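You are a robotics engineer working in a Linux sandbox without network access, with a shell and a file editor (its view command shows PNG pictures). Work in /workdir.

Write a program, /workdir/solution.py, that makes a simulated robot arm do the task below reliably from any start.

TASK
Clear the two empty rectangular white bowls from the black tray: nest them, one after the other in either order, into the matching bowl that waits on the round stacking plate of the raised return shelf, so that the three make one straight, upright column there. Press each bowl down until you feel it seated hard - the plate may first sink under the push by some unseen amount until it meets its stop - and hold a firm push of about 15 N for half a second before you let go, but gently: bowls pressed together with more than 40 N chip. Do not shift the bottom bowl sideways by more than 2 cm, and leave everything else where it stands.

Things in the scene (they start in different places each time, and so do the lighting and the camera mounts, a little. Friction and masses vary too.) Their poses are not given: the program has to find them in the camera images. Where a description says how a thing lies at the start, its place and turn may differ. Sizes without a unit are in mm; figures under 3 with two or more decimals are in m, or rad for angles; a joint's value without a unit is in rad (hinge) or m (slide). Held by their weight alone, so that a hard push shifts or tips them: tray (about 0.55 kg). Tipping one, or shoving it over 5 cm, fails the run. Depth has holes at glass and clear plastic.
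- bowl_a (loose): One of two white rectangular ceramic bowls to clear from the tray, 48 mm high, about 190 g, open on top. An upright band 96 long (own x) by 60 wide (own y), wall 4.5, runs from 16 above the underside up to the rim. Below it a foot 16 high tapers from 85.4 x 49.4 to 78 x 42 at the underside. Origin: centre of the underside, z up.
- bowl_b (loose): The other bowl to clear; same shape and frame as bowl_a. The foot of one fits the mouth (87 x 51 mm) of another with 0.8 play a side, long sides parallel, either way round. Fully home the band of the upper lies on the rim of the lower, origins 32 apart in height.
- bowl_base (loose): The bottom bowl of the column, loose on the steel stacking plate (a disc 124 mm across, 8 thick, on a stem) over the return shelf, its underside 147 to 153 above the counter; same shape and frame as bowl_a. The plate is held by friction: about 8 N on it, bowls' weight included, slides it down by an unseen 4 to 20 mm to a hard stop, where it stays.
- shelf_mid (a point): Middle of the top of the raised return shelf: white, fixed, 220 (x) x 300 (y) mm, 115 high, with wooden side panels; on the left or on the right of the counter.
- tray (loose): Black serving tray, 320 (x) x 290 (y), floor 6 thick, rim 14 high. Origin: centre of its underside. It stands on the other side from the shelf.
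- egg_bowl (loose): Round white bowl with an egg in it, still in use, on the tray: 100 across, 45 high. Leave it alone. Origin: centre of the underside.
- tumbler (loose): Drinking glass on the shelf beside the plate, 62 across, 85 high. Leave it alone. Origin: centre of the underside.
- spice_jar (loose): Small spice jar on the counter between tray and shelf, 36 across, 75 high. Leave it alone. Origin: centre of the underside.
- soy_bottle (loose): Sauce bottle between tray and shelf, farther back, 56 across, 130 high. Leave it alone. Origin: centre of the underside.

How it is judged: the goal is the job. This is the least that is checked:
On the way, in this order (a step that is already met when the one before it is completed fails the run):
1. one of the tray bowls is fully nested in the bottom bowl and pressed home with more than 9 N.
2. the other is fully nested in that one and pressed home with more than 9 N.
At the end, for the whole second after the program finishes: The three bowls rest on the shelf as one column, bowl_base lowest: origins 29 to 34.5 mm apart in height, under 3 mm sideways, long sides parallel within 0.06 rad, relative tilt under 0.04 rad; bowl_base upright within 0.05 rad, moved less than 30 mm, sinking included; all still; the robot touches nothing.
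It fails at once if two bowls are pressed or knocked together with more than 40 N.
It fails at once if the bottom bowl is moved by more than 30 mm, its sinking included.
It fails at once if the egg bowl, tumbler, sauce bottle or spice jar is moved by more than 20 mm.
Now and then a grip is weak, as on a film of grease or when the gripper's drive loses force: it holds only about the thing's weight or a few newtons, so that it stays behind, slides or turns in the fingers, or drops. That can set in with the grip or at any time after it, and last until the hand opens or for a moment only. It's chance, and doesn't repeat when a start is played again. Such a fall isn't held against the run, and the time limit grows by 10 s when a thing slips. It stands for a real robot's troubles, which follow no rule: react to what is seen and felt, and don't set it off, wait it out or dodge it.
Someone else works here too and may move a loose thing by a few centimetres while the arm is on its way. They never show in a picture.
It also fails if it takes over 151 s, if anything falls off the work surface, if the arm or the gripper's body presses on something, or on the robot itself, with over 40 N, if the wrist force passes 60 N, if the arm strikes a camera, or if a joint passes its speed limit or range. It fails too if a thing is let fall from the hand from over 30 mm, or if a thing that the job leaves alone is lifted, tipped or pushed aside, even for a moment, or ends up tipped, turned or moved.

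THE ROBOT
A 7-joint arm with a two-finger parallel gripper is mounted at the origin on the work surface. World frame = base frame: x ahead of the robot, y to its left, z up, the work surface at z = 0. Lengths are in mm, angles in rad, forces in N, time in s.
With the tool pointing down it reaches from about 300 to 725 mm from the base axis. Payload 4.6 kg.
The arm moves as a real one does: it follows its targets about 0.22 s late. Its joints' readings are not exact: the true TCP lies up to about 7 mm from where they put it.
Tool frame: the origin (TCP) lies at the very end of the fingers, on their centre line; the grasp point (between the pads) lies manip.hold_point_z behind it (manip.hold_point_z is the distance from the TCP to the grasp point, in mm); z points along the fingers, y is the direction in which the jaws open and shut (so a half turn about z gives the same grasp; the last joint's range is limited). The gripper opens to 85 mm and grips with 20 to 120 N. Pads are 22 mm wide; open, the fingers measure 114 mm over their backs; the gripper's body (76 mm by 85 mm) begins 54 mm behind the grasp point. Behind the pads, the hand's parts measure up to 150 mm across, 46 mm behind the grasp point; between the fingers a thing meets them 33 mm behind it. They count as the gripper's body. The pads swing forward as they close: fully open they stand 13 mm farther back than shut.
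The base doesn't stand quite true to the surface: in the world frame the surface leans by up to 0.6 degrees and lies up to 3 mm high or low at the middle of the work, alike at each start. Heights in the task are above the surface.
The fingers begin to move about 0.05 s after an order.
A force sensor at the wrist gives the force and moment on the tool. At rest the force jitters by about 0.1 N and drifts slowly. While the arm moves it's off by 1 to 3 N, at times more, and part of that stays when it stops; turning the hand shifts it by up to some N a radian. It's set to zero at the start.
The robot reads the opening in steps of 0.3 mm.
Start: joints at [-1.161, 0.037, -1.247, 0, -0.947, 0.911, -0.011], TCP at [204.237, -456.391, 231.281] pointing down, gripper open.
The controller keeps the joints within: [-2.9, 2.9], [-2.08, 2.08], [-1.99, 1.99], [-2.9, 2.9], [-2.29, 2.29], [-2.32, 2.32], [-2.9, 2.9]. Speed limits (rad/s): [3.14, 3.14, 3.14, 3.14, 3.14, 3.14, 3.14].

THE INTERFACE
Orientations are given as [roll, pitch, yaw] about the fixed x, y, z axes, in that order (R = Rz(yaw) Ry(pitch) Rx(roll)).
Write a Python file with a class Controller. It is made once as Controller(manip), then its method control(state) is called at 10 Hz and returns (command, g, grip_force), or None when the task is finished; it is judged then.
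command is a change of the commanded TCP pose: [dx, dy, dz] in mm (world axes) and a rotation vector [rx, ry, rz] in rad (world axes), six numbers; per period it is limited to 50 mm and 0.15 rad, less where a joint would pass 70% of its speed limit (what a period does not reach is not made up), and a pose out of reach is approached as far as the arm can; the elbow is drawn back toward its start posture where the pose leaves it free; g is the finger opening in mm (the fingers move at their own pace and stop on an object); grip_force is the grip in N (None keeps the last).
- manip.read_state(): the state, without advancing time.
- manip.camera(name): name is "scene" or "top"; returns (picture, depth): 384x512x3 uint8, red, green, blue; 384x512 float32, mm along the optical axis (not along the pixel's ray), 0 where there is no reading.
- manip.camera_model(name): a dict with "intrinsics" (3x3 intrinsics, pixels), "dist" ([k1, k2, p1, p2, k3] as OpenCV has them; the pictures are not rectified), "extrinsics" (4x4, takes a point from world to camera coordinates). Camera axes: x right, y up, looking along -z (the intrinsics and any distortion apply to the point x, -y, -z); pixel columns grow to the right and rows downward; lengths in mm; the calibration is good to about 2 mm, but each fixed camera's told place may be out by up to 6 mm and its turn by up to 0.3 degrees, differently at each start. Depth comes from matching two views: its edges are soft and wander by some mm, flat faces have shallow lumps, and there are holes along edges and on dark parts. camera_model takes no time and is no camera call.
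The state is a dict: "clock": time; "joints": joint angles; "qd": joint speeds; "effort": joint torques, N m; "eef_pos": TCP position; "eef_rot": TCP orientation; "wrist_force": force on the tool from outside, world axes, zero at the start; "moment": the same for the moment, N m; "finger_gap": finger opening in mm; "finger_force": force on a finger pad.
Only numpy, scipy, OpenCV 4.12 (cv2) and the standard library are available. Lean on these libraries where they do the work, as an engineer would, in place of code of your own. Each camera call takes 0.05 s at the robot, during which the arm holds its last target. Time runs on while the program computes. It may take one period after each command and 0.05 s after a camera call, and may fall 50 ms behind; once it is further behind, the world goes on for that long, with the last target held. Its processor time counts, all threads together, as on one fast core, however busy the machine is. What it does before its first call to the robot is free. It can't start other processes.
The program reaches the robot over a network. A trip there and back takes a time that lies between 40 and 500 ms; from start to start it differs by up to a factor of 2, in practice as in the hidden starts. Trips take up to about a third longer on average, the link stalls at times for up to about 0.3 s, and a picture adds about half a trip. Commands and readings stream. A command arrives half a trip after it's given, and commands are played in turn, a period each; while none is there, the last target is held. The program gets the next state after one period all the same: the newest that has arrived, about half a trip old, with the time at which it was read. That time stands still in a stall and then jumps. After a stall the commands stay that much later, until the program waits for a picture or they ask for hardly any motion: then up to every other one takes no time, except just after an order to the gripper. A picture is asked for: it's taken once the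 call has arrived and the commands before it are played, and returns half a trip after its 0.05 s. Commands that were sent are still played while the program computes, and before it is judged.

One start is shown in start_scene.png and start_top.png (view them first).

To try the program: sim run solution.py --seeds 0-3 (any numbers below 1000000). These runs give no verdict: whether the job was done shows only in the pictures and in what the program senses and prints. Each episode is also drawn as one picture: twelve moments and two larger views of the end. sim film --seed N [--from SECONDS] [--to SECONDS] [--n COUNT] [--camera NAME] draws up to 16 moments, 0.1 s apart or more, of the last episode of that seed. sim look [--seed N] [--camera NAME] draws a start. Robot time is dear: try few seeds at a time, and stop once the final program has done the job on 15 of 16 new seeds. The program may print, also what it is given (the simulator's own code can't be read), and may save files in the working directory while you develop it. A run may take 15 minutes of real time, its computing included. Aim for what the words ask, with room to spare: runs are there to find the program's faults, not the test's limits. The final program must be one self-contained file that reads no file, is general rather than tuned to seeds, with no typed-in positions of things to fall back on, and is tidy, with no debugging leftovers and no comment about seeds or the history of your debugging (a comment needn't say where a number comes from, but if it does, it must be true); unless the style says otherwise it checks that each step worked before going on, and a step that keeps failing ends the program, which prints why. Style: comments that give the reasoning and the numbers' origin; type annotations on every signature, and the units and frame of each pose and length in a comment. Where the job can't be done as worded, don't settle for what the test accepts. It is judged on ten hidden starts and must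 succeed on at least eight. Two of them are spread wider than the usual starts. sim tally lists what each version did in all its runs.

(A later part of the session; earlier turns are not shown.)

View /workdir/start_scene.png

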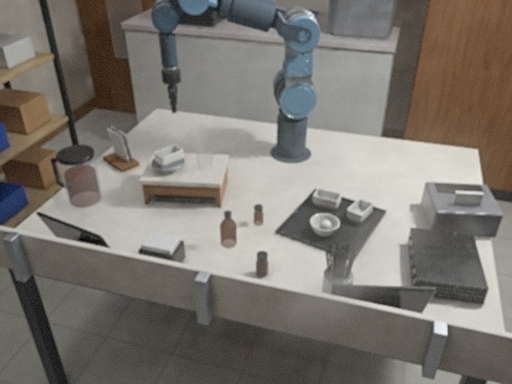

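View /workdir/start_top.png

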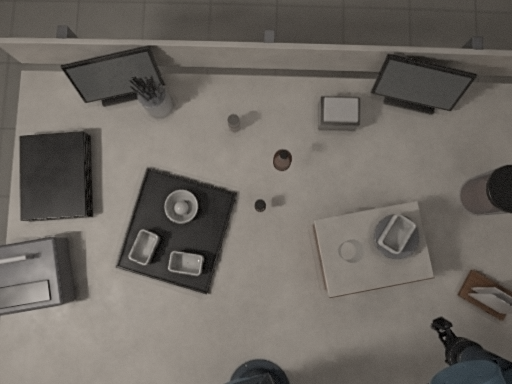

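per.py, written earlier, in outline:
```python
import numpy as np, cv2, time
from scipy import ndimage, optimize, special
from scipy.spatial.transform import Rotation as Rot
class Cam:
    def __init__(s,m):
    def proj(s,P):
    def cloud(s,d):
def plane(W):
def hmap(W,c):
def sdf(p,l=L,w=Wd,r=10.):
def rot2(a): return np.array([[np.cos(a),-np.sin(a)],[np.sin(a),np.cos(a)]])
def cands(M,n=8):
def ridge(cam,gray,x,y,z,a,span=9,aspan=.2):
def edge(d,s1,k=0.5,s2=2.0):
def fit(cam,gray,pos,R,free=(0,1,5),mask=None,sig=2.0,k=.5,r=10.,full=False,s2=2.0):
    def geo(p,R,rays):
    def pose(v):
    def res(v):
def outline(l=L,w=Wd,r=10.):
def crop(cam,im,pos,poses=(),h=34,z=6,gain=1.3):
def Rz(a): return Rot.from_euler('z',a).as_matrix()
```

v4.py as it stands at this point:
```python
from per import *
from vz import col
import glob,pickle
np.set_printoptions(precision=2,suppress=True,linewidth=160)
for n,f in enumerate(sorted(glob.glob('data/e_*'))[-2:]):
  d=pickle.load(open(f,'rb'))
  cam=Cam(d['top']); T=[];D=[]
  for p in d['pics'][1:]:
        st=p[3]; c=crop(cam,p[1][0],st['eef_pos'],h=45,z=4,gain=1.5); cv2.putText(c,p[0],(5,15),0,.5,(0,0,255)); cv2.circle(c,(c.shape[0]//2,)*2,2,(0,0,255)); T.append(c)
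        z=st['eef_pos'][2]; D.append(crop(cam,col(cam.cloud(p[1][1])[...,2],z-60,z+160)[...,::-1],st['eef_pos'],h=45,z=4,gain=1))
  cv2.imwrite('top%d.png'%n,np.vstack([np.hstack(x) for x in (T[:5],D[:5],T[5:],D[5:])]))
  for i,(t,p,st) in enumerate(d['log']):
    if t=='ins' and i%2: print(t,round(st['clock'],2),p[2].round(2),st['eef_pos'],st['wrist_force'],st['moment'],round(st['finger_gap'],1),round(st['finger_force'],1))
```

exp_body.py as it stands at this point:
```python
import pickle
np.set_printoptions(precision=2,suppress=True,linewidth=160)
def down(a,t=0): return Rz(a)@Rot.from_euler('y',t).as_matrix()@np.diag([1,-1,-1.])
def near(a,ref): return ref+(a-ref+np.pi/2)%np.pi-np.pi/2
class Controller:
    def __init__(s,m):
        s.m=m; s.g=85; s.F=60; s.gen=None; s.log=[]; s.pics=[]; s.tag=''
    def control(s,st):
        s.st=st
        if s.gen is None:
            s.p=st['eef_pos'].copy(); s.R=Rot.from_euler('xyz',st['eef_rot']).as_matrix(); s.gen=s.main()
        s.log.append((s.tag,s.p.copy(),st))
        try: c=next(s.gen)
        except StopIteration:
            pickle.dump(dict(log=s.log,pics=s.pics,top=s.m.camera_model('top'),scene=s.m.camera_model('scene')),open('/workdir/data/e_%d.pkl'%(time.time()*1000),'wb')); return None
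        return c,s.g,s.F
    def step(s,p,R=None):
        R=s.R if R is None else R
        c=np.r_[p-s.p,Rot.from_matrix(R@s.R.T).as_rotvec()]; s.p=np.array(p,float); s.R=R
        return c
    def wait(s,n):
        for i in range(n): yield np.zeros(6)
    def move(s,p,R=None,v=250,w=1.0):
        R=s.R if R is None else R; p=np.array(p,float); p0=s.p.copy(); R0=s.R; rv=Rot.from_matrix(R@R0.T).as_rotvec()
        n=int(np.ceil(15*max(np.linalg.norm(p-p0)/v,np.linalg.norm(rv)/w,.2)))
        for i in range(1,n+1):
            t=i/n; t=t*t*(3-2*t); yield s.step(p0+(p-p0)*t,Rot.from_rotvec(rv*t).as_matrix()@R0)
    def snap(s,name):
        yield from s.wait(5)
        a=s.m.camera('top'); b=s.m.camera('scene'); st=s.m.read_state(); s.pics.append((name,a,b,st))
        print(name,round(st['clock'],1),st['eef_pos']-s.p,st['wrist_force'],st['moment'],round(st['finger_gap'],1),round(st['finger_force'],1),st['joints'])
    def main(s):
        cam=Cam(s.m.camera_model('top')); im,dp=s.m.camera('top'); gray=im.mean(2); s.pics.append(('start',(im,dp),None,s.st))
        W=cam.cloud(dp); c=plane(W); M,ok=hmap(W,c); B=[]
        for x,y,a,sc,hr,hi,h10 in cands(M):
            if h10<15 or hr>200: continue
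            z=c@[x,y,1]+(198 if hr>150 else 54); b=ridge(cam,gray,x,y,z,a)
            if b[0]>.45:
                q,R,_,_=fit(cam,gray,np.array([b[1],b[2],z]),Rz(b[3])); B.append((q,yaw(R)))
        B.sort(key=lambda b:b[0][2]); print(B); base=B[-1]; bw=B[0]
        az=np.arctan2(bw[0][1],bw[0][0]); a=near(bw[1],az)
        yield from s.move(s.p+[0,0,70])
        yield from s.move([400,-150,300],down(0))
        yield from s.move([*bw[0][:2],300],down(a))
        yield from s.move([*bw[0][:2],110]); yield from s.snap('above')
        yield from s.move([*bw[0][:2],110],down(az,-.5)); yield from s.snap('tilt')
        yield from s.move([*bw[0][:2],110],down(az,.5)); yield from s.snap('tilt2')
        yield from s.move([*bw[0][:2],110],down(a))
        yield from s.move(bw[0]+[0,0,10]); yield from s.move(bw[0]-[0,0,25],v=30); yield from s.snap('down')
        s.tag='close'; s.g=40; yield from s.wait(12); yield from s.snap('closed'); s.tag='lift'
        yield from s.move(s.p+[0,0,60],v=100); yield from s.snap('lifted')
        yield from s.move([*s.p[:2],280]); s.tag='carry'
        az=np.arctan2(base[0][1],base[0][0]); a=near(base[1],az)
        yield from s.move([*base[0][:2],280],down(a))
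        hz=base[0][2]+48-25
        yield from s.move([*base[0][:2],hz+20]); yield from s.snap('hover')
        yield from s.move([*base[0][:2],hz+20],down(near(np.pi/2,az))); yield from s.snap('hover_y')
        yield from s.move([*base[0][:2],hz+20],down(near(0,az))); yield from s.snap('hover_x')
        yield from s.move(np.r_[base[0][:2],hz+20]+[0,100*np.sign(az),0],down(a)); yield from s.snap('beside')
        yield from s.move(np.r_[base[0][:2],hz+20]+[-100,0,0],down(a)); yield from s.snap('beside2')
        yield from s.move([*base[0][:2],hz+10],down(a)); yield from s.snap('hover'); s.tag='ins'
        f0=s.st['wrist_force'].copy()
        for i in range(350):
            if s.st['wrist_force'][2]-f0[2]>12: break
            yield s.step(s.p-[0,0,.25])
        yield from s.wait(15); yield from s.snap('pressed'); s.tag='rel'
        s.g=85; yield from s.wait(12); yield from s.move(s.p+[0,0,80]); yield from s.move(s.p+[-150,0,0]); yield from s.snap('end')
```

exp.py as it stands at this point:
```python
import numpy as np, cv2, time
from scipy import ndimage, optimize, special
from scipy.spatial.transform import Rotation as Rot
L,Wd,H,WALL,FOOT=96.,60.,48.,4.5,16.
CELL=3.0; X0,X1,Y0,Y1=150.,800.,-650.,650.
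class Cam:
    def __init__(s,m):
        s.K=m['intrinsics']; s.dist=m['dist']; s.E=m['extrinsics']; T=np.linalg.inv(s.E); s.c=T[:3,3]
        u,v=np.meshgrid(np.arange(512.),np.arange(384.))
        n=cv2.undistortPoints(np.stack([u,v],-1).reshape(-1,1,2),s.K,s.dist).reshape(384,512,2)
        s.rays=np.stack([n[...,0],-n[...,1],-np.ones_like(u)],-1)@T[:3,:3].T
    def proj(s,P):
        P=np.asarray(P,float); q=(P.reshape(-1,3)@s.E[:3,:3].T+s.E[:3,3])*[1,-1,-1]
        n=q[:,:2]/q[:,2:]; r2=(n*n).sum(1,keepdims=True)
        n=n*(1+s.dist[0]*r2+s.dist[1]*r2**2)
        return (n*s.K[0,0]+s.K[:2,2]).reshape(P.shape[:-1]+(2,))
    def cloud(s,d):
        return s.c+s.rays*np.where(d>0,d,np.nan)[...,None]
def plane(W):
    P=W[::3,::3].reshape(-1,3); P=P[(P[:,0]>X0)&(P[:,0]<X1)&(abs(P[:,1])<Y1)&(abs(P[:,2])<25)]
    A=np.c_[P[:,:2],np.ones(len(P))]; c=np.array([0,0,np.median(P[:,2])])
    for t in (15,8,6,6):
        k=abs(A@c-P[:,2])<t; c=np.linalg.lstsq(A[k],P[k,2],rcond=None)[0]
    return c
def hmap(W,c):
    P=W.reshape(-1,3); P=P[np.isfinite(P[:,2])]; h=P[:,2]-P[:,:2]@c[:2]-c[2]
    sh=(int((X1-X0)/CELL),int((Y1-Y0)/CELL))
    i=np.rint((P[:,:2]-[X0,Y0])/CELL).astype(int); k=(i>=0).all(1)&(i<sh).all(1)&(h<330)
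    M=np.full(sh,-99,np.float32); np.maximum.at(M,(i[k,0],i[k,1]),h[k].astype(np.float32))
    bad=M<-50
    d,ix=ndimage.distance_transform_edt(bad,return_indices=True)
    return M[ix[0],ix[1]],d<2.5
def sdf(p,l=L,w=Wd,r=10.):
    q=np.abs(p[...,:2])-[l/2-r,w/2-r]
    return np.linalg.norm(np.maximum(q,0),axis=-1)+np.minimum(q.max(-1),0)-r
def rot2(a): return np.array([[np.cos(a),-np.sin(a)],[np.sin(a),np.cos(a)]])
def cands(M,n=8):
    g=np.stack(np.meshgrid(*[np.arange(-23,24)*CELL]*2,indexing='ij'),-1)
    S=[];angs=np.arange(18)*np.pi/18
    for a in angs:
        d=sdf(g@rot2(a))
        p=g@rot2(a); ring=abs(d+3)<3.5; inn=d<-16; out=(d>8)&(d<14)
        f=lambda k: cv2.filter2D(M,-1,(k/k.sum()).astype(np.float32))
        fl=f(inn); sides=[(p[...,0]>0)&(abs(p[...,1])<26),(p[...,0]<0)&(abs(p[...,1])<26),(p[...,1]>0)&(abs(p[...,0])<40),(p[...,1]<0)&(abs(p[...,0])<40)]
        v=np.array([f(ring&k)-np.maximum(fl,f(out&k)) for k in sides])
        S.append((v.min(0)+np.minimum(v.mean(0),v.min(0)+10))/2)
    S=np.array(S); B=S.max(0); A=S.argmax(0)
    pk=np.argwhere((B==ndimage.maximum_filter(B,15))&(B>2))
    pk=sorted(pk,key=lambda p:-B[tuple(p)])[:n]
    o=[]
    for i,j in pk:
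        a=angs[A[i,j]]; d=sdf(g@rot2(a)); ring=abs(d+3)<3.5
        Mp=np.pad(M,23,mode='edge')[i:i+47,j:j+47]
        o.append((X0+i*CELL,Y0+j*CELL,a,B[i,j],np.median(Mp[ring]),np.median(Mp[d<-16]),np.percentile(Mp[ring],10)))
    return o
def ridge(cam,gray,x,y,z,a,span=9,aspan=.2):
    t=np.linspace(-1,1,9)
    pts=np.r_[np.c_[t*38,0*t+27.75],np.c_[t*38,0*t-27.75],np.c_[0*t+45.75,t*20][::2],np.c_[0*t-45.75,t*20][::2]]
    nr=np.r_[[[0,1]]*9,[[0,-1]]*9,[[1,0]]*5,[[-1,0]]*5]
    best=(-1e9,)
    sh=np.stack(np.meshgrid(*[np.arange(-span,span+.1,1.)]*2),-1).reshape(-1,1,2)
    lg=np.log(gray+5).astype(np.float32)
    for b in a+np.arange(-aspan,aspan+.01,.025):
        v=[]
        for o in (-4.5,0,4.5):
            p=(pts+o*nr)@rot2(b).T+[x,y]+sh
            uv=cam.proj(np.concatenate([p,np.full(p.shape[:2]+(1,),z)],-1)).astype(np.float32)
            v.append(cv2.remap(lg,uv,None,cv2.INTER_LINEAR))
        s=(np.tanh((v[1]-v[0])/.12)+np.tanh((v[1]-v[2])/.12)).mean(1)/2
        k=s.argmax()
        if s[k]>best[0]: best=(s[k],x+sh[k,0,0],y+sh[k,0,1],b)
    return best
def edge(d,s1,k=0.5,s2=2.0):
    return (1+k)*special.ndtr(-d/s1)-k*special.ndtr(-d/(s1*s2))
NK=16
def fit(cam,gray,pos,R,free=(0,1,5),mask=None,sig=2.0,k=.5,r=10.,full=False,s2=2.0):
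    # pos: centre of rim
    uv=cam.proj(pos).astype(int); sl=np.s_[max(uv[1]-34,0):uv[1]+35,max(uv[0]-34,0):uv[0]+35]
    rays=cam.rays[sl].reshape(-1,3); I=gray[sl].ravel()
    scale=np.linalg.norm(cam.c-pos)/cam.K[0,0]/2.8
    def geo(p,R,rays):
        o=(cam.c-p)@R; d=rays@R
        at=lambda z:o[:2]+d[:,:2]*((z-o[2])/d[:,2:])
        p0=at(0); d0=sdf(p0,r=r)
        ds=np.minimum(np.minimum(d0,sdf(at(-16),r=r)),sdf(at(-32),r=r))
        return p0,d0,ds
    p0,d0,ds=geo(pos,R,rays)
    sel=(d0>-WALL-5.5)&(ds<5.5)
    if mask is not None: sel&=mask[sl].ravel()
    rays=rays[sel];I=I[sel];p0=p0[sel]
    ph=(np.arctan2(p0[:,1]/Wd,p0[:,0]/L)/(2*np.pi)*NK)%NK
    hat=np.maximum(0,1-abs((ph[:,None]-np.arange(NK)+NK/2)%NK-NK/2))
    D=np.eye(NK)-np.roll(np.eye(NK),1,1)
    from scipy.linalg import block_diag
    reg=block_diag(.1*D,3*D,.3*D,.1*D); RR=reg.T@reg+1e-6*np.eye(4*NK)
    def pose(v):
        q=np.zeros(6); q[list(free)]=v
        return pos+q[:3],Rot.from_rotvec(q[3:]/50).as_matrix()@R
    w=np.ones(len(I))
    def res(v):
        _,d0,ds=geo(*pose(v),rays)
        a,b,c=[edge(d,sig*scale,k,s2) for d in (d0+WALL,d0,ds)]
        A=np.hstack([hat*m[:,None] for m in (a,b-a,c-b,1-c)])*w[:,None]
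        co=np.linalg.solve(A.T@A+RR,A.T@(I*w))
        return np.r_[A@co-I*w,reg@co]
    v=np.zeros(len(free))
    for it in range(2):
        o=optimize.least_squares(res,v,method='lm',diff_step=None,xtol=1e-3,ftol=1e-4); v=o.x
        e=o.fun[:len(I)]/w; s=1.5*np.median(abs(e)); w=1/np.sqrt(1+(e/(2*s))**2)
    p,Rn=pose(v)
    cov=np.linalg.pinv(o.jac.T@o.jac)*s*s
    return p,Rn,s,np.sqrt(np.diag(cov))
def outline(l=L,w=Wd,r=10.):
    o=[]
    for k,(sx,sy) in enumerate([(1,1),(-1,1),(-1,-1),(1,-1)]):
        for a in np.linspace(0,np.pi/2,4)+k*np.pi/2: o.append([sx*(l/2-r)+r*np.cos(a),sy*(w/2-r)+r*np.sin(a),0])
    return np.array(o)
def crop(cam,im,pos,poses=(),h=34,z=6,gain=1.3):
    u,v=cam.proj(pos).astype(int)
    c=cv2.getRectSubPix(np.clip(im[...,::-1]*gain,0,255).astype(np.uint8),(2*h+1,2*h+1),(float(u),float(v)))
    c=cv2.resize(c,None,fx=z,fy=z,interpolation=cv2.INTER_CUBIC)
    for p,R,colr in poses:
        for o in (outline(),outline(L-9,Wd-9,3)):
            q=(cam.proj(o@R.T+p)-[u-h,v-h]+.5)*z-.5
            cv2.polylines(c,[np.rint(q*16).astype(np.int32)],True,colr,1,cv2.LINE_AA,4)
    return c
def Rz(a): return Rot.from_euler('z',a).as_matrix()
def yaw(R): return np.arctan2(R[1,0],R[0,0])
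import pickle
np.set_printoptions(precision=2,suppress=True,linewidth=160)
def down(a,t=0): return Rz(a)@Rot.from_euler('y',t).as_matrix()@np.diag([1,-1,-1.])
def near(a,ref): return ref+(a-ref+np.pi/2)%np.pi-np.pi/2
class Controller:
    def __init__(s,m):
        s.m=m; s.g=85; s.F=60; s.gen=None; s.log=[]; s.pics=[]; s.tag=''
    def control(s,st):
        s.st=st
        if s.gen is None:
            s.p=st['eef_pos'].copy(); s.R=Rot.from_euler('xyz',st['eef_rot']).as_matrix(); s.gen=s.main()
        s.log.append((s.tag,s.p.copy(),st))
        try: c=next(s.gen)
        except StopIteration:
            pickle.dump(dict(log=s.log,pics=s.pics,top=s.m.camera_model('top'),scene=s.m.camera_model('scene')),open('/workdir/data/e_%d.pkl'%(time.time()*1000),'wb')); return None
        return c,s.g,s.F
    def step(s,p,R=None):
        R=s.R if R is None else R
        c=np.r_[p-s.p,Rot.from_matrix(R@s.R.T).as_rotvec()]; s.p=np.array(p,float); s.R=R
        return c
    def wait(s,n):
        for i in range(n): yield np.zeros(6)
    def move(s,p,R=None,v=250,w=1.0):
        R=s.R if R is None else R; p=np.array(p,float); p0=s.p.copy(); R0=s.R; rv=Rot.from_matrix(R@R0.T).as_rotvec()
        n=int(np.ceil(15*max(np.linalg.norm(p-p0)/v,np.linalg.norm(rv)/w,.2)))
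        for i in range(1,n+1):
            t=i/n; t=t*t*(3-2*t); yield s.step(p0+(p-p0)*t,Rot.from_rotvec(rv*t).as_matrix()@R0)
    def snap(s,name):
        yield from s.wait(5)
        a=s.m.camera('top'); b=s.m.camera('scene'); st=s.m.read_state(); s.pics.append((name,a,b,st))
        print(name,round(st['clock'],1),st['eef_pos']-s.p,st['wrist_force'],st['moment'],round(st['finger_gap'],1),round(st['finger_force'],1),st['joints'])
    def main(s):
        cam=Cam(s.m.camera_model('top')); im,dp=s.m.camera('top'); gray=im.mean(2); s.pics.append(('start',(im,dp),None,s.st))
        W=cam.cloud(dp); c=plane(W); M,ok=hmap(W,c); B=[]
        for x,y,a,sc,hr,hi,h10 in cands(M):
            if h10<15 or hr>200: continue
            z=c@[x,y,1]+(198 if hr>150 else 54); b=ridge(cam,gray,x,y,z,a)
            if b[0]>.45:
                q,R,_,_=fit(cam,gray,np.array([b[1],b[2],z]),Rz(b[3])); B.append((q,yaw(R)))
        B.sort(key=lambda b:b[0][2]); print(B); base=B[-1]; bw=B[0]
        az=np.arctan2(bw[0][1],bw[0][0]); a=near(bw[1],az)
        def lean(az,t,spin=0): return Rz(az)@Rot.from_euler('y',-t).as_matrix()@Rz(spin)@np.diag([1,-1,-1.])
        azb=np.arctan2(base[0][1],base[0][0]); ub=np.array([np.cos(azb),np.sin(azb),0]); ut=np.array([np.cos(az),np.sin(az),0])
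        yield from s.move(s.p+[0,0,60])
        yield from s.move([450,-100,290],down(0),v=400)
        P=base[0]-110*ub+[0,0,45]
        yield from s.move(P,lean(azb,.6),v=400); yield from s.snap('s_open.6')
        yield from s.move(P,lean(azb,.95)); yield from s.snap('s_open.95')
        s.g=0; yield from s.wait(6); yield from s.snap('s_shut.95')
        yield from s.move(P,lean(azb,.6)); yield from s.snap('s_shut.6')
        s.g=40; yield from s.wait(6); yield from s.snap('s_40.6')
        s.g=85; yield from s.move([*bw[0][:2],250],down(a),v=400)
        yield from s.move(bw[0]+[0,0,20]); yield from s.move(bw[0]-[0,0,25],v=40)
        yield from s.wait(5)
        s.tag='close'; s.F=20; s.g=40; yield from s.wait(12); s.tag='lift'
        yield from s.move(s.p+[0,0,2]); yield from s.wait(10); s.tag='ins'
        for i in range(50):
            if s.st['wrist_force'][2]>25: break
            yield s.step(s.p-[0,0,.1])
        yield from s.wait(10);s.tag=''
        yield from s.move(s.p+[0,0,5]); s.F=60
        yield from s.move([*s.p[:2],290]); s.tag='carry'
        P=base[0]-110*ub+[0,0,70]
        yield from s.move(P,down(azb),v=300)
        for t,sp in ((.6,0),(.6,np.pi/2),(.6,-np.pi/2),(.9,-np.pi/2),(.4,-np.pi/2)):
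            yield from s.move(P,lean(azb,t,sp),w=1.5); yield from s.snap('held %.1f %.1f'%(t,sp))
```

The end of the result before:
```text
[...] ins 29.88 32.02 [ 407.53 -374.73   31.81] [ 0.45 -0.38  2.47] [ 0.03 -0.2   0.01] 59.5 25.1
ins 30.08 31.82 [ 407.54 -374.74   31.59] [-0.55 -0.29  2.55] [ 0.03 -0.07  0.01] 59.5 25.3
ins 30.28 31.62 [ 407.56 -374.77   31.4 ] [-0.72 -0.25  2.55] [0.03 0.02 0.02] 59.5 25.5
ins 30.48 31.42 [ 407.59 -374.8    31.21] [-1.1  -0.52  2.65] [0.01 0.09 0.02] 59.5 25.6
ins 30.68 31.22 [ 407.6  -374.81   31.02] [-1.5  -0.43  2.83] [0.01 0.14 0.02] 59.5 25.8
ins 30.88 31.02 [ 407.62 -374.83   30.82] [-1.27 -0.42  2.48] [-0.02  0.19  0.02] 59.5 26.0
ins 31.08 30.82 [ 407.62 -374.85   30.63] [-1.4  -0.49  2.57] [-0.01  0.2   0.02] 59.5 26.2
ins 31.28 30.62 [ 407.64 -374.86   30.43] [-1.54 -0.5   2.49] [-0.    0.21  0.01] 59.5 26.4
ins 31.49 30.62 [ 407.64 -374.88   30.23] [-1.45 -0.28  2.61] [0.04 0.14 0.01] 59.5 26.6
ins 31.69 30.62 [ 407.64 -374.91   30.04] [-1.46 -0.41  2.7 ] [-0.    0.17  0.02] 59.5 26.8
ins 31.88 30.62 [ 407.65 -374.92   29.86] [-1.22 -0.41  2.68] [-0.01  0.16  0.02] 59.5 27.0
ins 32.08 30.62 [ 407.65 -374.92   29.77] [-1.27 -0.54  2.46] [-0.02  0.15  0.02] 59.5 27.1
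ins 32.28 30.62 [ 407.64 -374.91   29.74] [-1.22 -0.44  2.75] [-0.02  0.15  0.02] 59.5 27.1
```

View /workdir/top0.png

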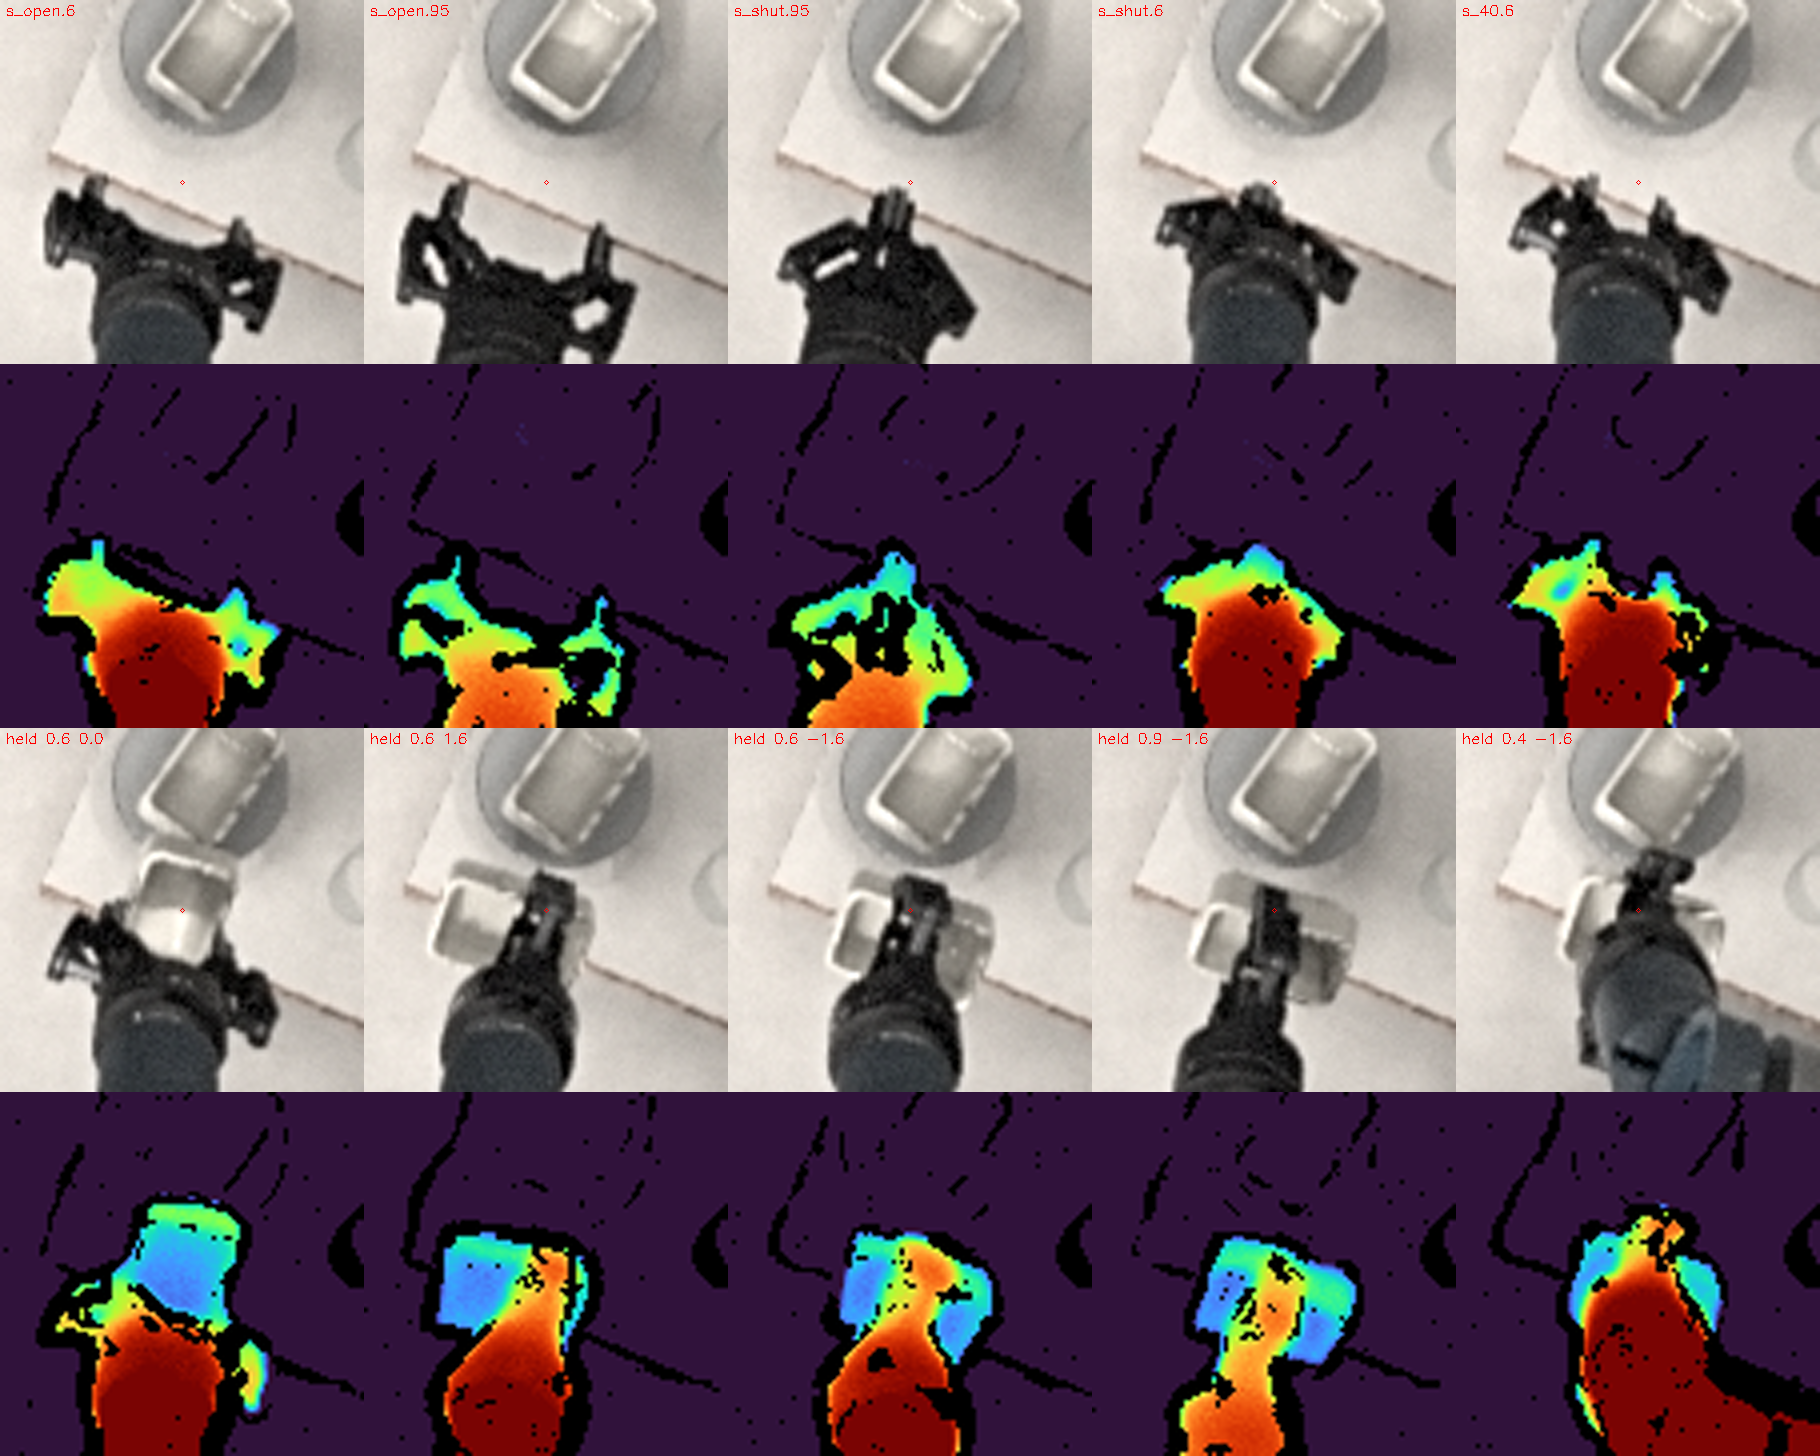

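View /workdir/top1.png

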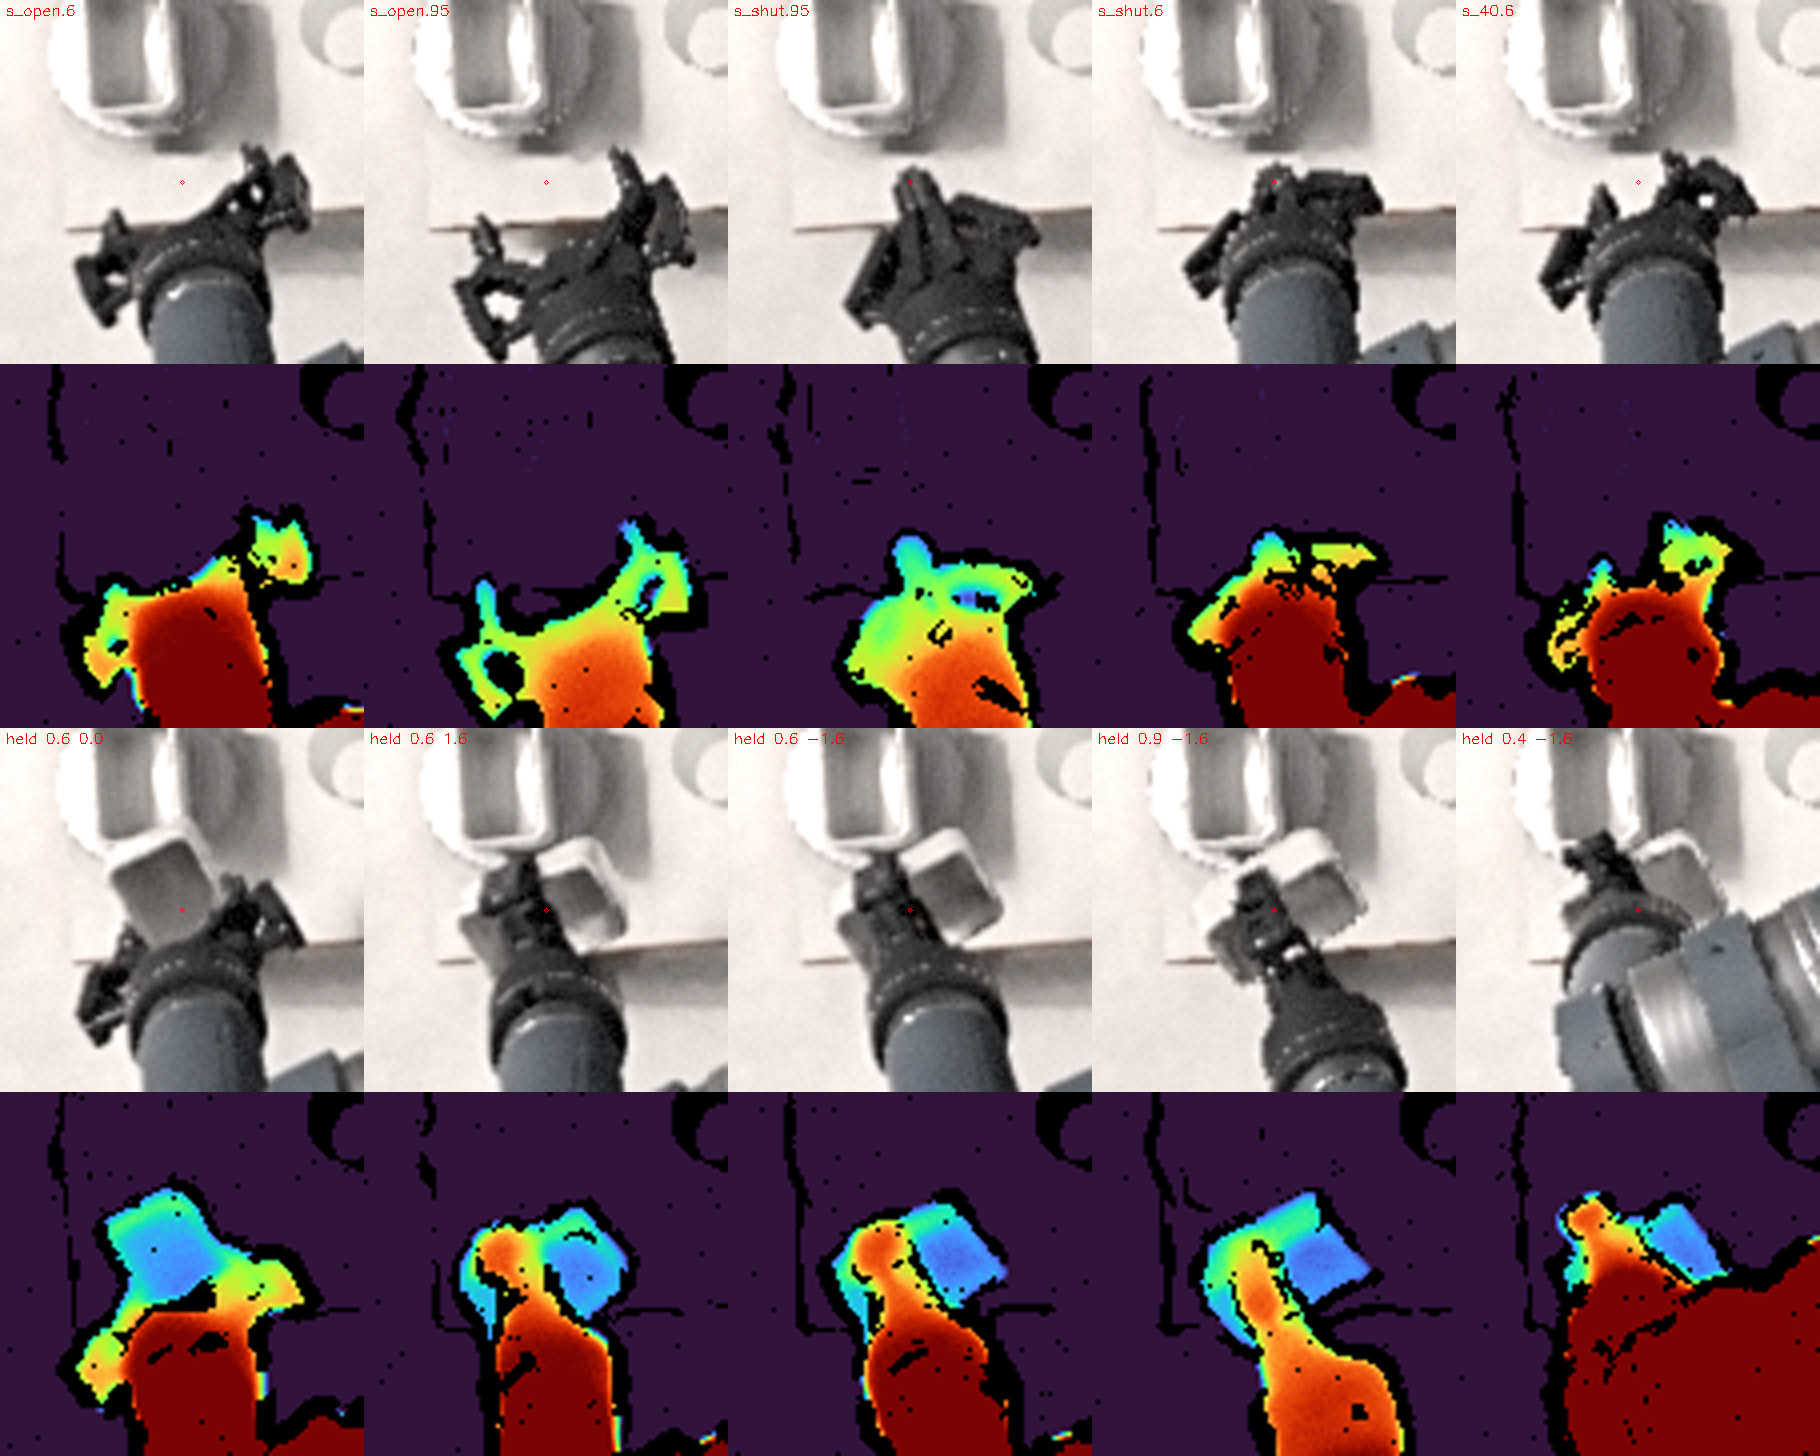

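```bash
cd /workdir; python3 - <<'E'
s=open('exp_body.py').read()
a=s.index("        yield from s.move(s.p+[0,0,70])")
s=s[:a]+'''        def lean(az,t,spin=0): return Rz(az)@Rot.from_euler('y',-t).as_matrix()@Rz(spin)@np.diag([1,-1,-1.])
        s.g=0
        yield from s.move(s.p+[0,0,60])
        for sg in (-1,1):
            P=np.array([520,sg*280,255.]); azb=np.arctan2(P[1],P[0])
            for az,t in ((azb,.7),(0,.7),(-sg*.5,.7),(-sg*.9,.7)):
                yield from s.move(P,lean(az,t),v=400,w=1.2); yield from s.snap('%.1f %.1f'%(az,t))
        yield from s.move([380,0,255],down(0),v=400)
        yield from s.move([350,0,12]); yield from s.wait(8); f0=s.st['wrist_force'][2]
        while s.st['wrist_force'][2]-f0<3: yield s.step(s.p-[0,0,.15])
        print('touch',s.st['eef_pos'],c@[350,0,1])
        yield from s.move(s.p+[0,0,20])
'''
open('exp_body3.py','w').write(s)
E
cat per.py exp_body3.py > exp.py; sim run exp.py --seeds 3-5
cat > v4.py <<'E'
from per import *
import glob,pickle
rows=[]
for n,f in enumerate(sorted(glob.glob('data/e_*'))[-3:]):
  d=pickle.load(open(f,'rb'))
  cam=Cam(d['top']); T=[]
  for p in d['pics'][1:]:
        st=p[3]; c=crop(cam,p[1][0],st['eef_pos'],h=28,z=4,gain=1.5); cv2.putText(c,p[0],(5,15),0,.5,(0,0,255)); cv2.circle(c,(c.shape[0]//2,)*2,2,(0,0,255)); T.append(c)
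  rows.append(np.hstack(T))
rows.append(cv2.resize(np.hstack([d['pics'][i][1][0][...,::-1] for i in (3,4,7,8)]),(rows[0].shape[1],342)))
cv2.imwrite('a.png',np.vstack(rows))
E
python3 v4.py
```

View /workdir/a.png

```text
seed 3: ran (36.79 s, 0.44 s of it while the program computed)
  peaks (forces smoothed over 0.04 s; joint_speed as a share of its limit): {'wrist_N': 32.81, 'joint_speed': 0.59}
  printed:
    [(array([363.77, 367.83,  54.9 ]), np.float64(2.614226060005494)), (array([366.08, 241.24,  55.62]), np.float64(1.4534679881898964)), (array([ 495.66, -400.29,  202.87]), np.float64(0.38063265162521137))]
    -0.5 0.7 4.4 [ 0.05 -0.19  0.24] [-0.7   0.11 -0.32] [ 0.23  0.4  -0.01] 0.0 0.0 [-0.51 -0.54 -1.88  0.02 -0.9   0.2  -0.02]
    0.0 0.7 6.8 [ 0.04 -0.2   0.22] [-0.88  0.53 -0.19] [ 0.    0.44 -0.  ] 0.0 0.0 [-0.95 -0.36 -1.78  0.57 -0.9   0.42 -0.97]
    0.5 0.7 9.2 [ 0.05 -0.19  0.24] [-1.09  0.05 -0.65] [-0.23  0.39  0.01] 0.0 0.0 [-1.05  0.02 -1.45  0.7  -0.88  0.76 -1.49]
    0.9 0.7 11.4 [ 0.05 -0.18  0.24] [-1.54 -0.33 -0.55] [-0.34  0.3  -0.  ] 0.0 0.0 [-1.02  0.36 -1.08  0.69 -0.85  1.05 -1.76]
    0.5 0.7 15.3 [ 0.13 -0.14  0.31] [-1.42 -0.23 -0.45] [-0.2   0.4   0.01] 0.0 0.0 [ 0.47 -0.5  -1.83  0.02 -0.99  0.12 -0.02]
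    0.0 0.7 17.7 [ 0.06 -0.18  0.22] [-0.88 -0.04 -0.25] [ 0.02  0.46 -0.01] 0.0 0.0 [ 0.92 -0.33 -1.75 -0.56 -0.97  0.33  0.95]
    -0.5 0.7 20.1 [ 0.01 -0.1   0.25] [-0.57  0.17 -0.04] [ 0.24  0.39 -0.  ] 0.0 0.0 [ 1.03  0.05 -1.43 -0.7  -0.92  0.69  1.48]
    -0.9 0.7 22.3 [ 0.05 -0.19  0.23] [ 0.02 -0.17 -0.18] [0.36 0.27 0.  ] 0.0 0.0 [ 1.    0.37 -1.08 -0.69 -0.86  1.01  1.74]
    touch [350.05  -0.22   0.47] 3.032262228231604
seed 4: ran (36.46 s, 0.47 s of it while the program computed)
  peaks (forces smoothed over 0.04 s; joint_speed as a share of its limit): {'wrist_N': 29.06, 'joint_speed': 0.59}
  printed:
    [(array([ 496.89, -105.96,   54.44]), np.float64(1.7043172249804197)), (array([ 476.79, -227.82,   54.97]), np.float64(-0.038504491019969875)), (array([489.34, 285.65, 197.08]), np.float64(0.2688884804587918))]
    -0.5 0.7 4.4 [ 0.05 -0.18  0.24] [ 0.49 -0.52 -0.01] [ 0.21  0.37 -0.01] 0.0 0.0 [-0.51 -0.54 -1.88  0.02 -0.9   0.2  -0.02]
    0.0 0.7 6.8 [ 0.05 -0.2   0.23] [ 1.33 -0.74 -0.3 ] [-0.03  0.4   0.01] 0.0 0.0 [-0.95 -0.36 -1.78  0.57 -0.9   0.42 -0.97]
    0.5 0.7 9.2 [ 0.05 -0.19  0.25] [ 2.49 -0.56 -0.1 ] [-0.24  0.33 -0.01] 0.0 0.0 [-1.05  0.02 -1.45  0.7  -0.88  0.76 -1.49]
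    0.9 0.7 11.3 [ 0.05 -0.19  0.23] [ 3.02 -0.39  0.15] [-0.37  0.18 -0.03] 0.0 0.0 [-1.02  0.36 -1.08  0.69 -0.85  1.05 -1.76]
    0.5 0.7 15.1 [ 0.12 -0.14  0.3 ] [ 2.54 -0.98 -0.08] [-0.22  0.32 -0.01] 0.0 0.0 [ 0.47 -0.5  -1.83  0.02 -0.99  0.12 -0.02]
    0.0 0.7 17.5 [ 0.06 -0.18  0.23] [ 1.26 -0.89 -0.08] [-0.01  0.39  0.01] 0.0 0.0 [ 0.92 -0.33 -1.75 -0.56 -0.97  0.33  0.95]
    -0.5 0.7 19.9 [ 0.01 -0.1   0.24] [ 0.11 -0.33 -0.09] [0.22 0.37 0.  ] 0.0 0.0 [ 1.03  0.05 -1.43 -0.7  -0.92  0.69  1.48]
    -0.9 0.7 22.1 [ 0.05 -0.2   0.23] [-0.13  0.09  0.03] [ 0.38  0.27 -0.01] 0.0 0.0 [ 1.    0.37 -1.08 -0.69 -0.86  1.01  1.74]
    touch [350.06  -0.22   0.52] 0.7283168539014158
seed 5: ran (34.44 s, 0.46 s of it while the program computed)
  peaks (forces smoothed over 0.04 s; joint_speed as a share of its limit): {'wrist_N': 29.09, 'joint_speed': 0.59}
  printed:
    [(array([480.38, 326.48,  51.01]), np.float64(0.16106058301800158)), (array([374.46, 377.95,  51.27]), np.float64(0.7220758750424435)), (array([ 585.32, -360.1 ,  195.79]), np.float64(2.8352548503638224))]
    -0.5 0.7 4.0 [ 0.04 -0.18  0.23] [-2.66  0.04 -1.83] [0.18 0.63 0.05] 0.0 0.0 [-0.51 -0.54 -1.88  0.02 -0.9   0.2  -0.02]
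    0.0 0.7 6.2 [ 0.05 -0.19  0.21] [-3.13 -1.72 -2.28] [-0.18  0.67  0.06] 0.0 0.0 [-0.95 -0.36 -1.78  0.57 -0.9   0.42 -0.97]
    0.5 0.7 8.4 [ 0.06 -0.2   0.24] [-2.75 -3.22 -2.1 ] [-0.5   0.56  0.09] 0.0 0.0 [-1.05  0.02 -1.45  0.7  -0.88  0.76 -1.49]
    0.9 0.7 10.3 [ 0.06 -0.17  0.24] [-1.56 -4.3  -2.  ] [-0.7   0.35  0.12] 0.0 0.0 [-1.02  0.36 -1.08  0.69 -0.85  1.05 -1.75]
    0.5 0.7 13.9 [ 0.12 -0.14  0.3 ] [-2.76 -3.75 -2.16] [-0.51  0.56  0.11] 0.0 0.0 [ 0.47 -0.5  -1.83  0.02 -0.99  0.12 -0.02]
    0.0 0.7 16.0 [ 0.07 -0.16  0.19] [-3.   -1.43 -2.09] [-0.15  0.67  0.05] 0.0 0.0 [ 0.92 -0.33 -1.75 -0.56 -0.97  0.33  0.95]
    -0.5 0.7 18.2 [-0.   -0.12  0.2 ] [-2.41  0.04 -2.17] [0.2  0.61 0.05] 0.0 0.0 [ 1.03  0.05 -1.43 -0.7  -0.92  0.69  1.48]
    -0.9 0.7 20.1 [ 0.05 -0.2   0.24] [-1.42  1.01 -1.8 ] [0.42 0.42 0.04] 0.0 0.0 [ 1.    0.37 -1.08 -0.69 -0.86  1.01  1.74]
    touch [350.06  -0.21   0.48] -2.0516115779682735
seed 3 drawn, picture: /workdir/pics/film_10_3.png
seed 4 drawn, picture: /workdir/pics/film_10_4.png
seed 5 drawn, picture: /workdir/pics/film_10_5.png
3 run
```

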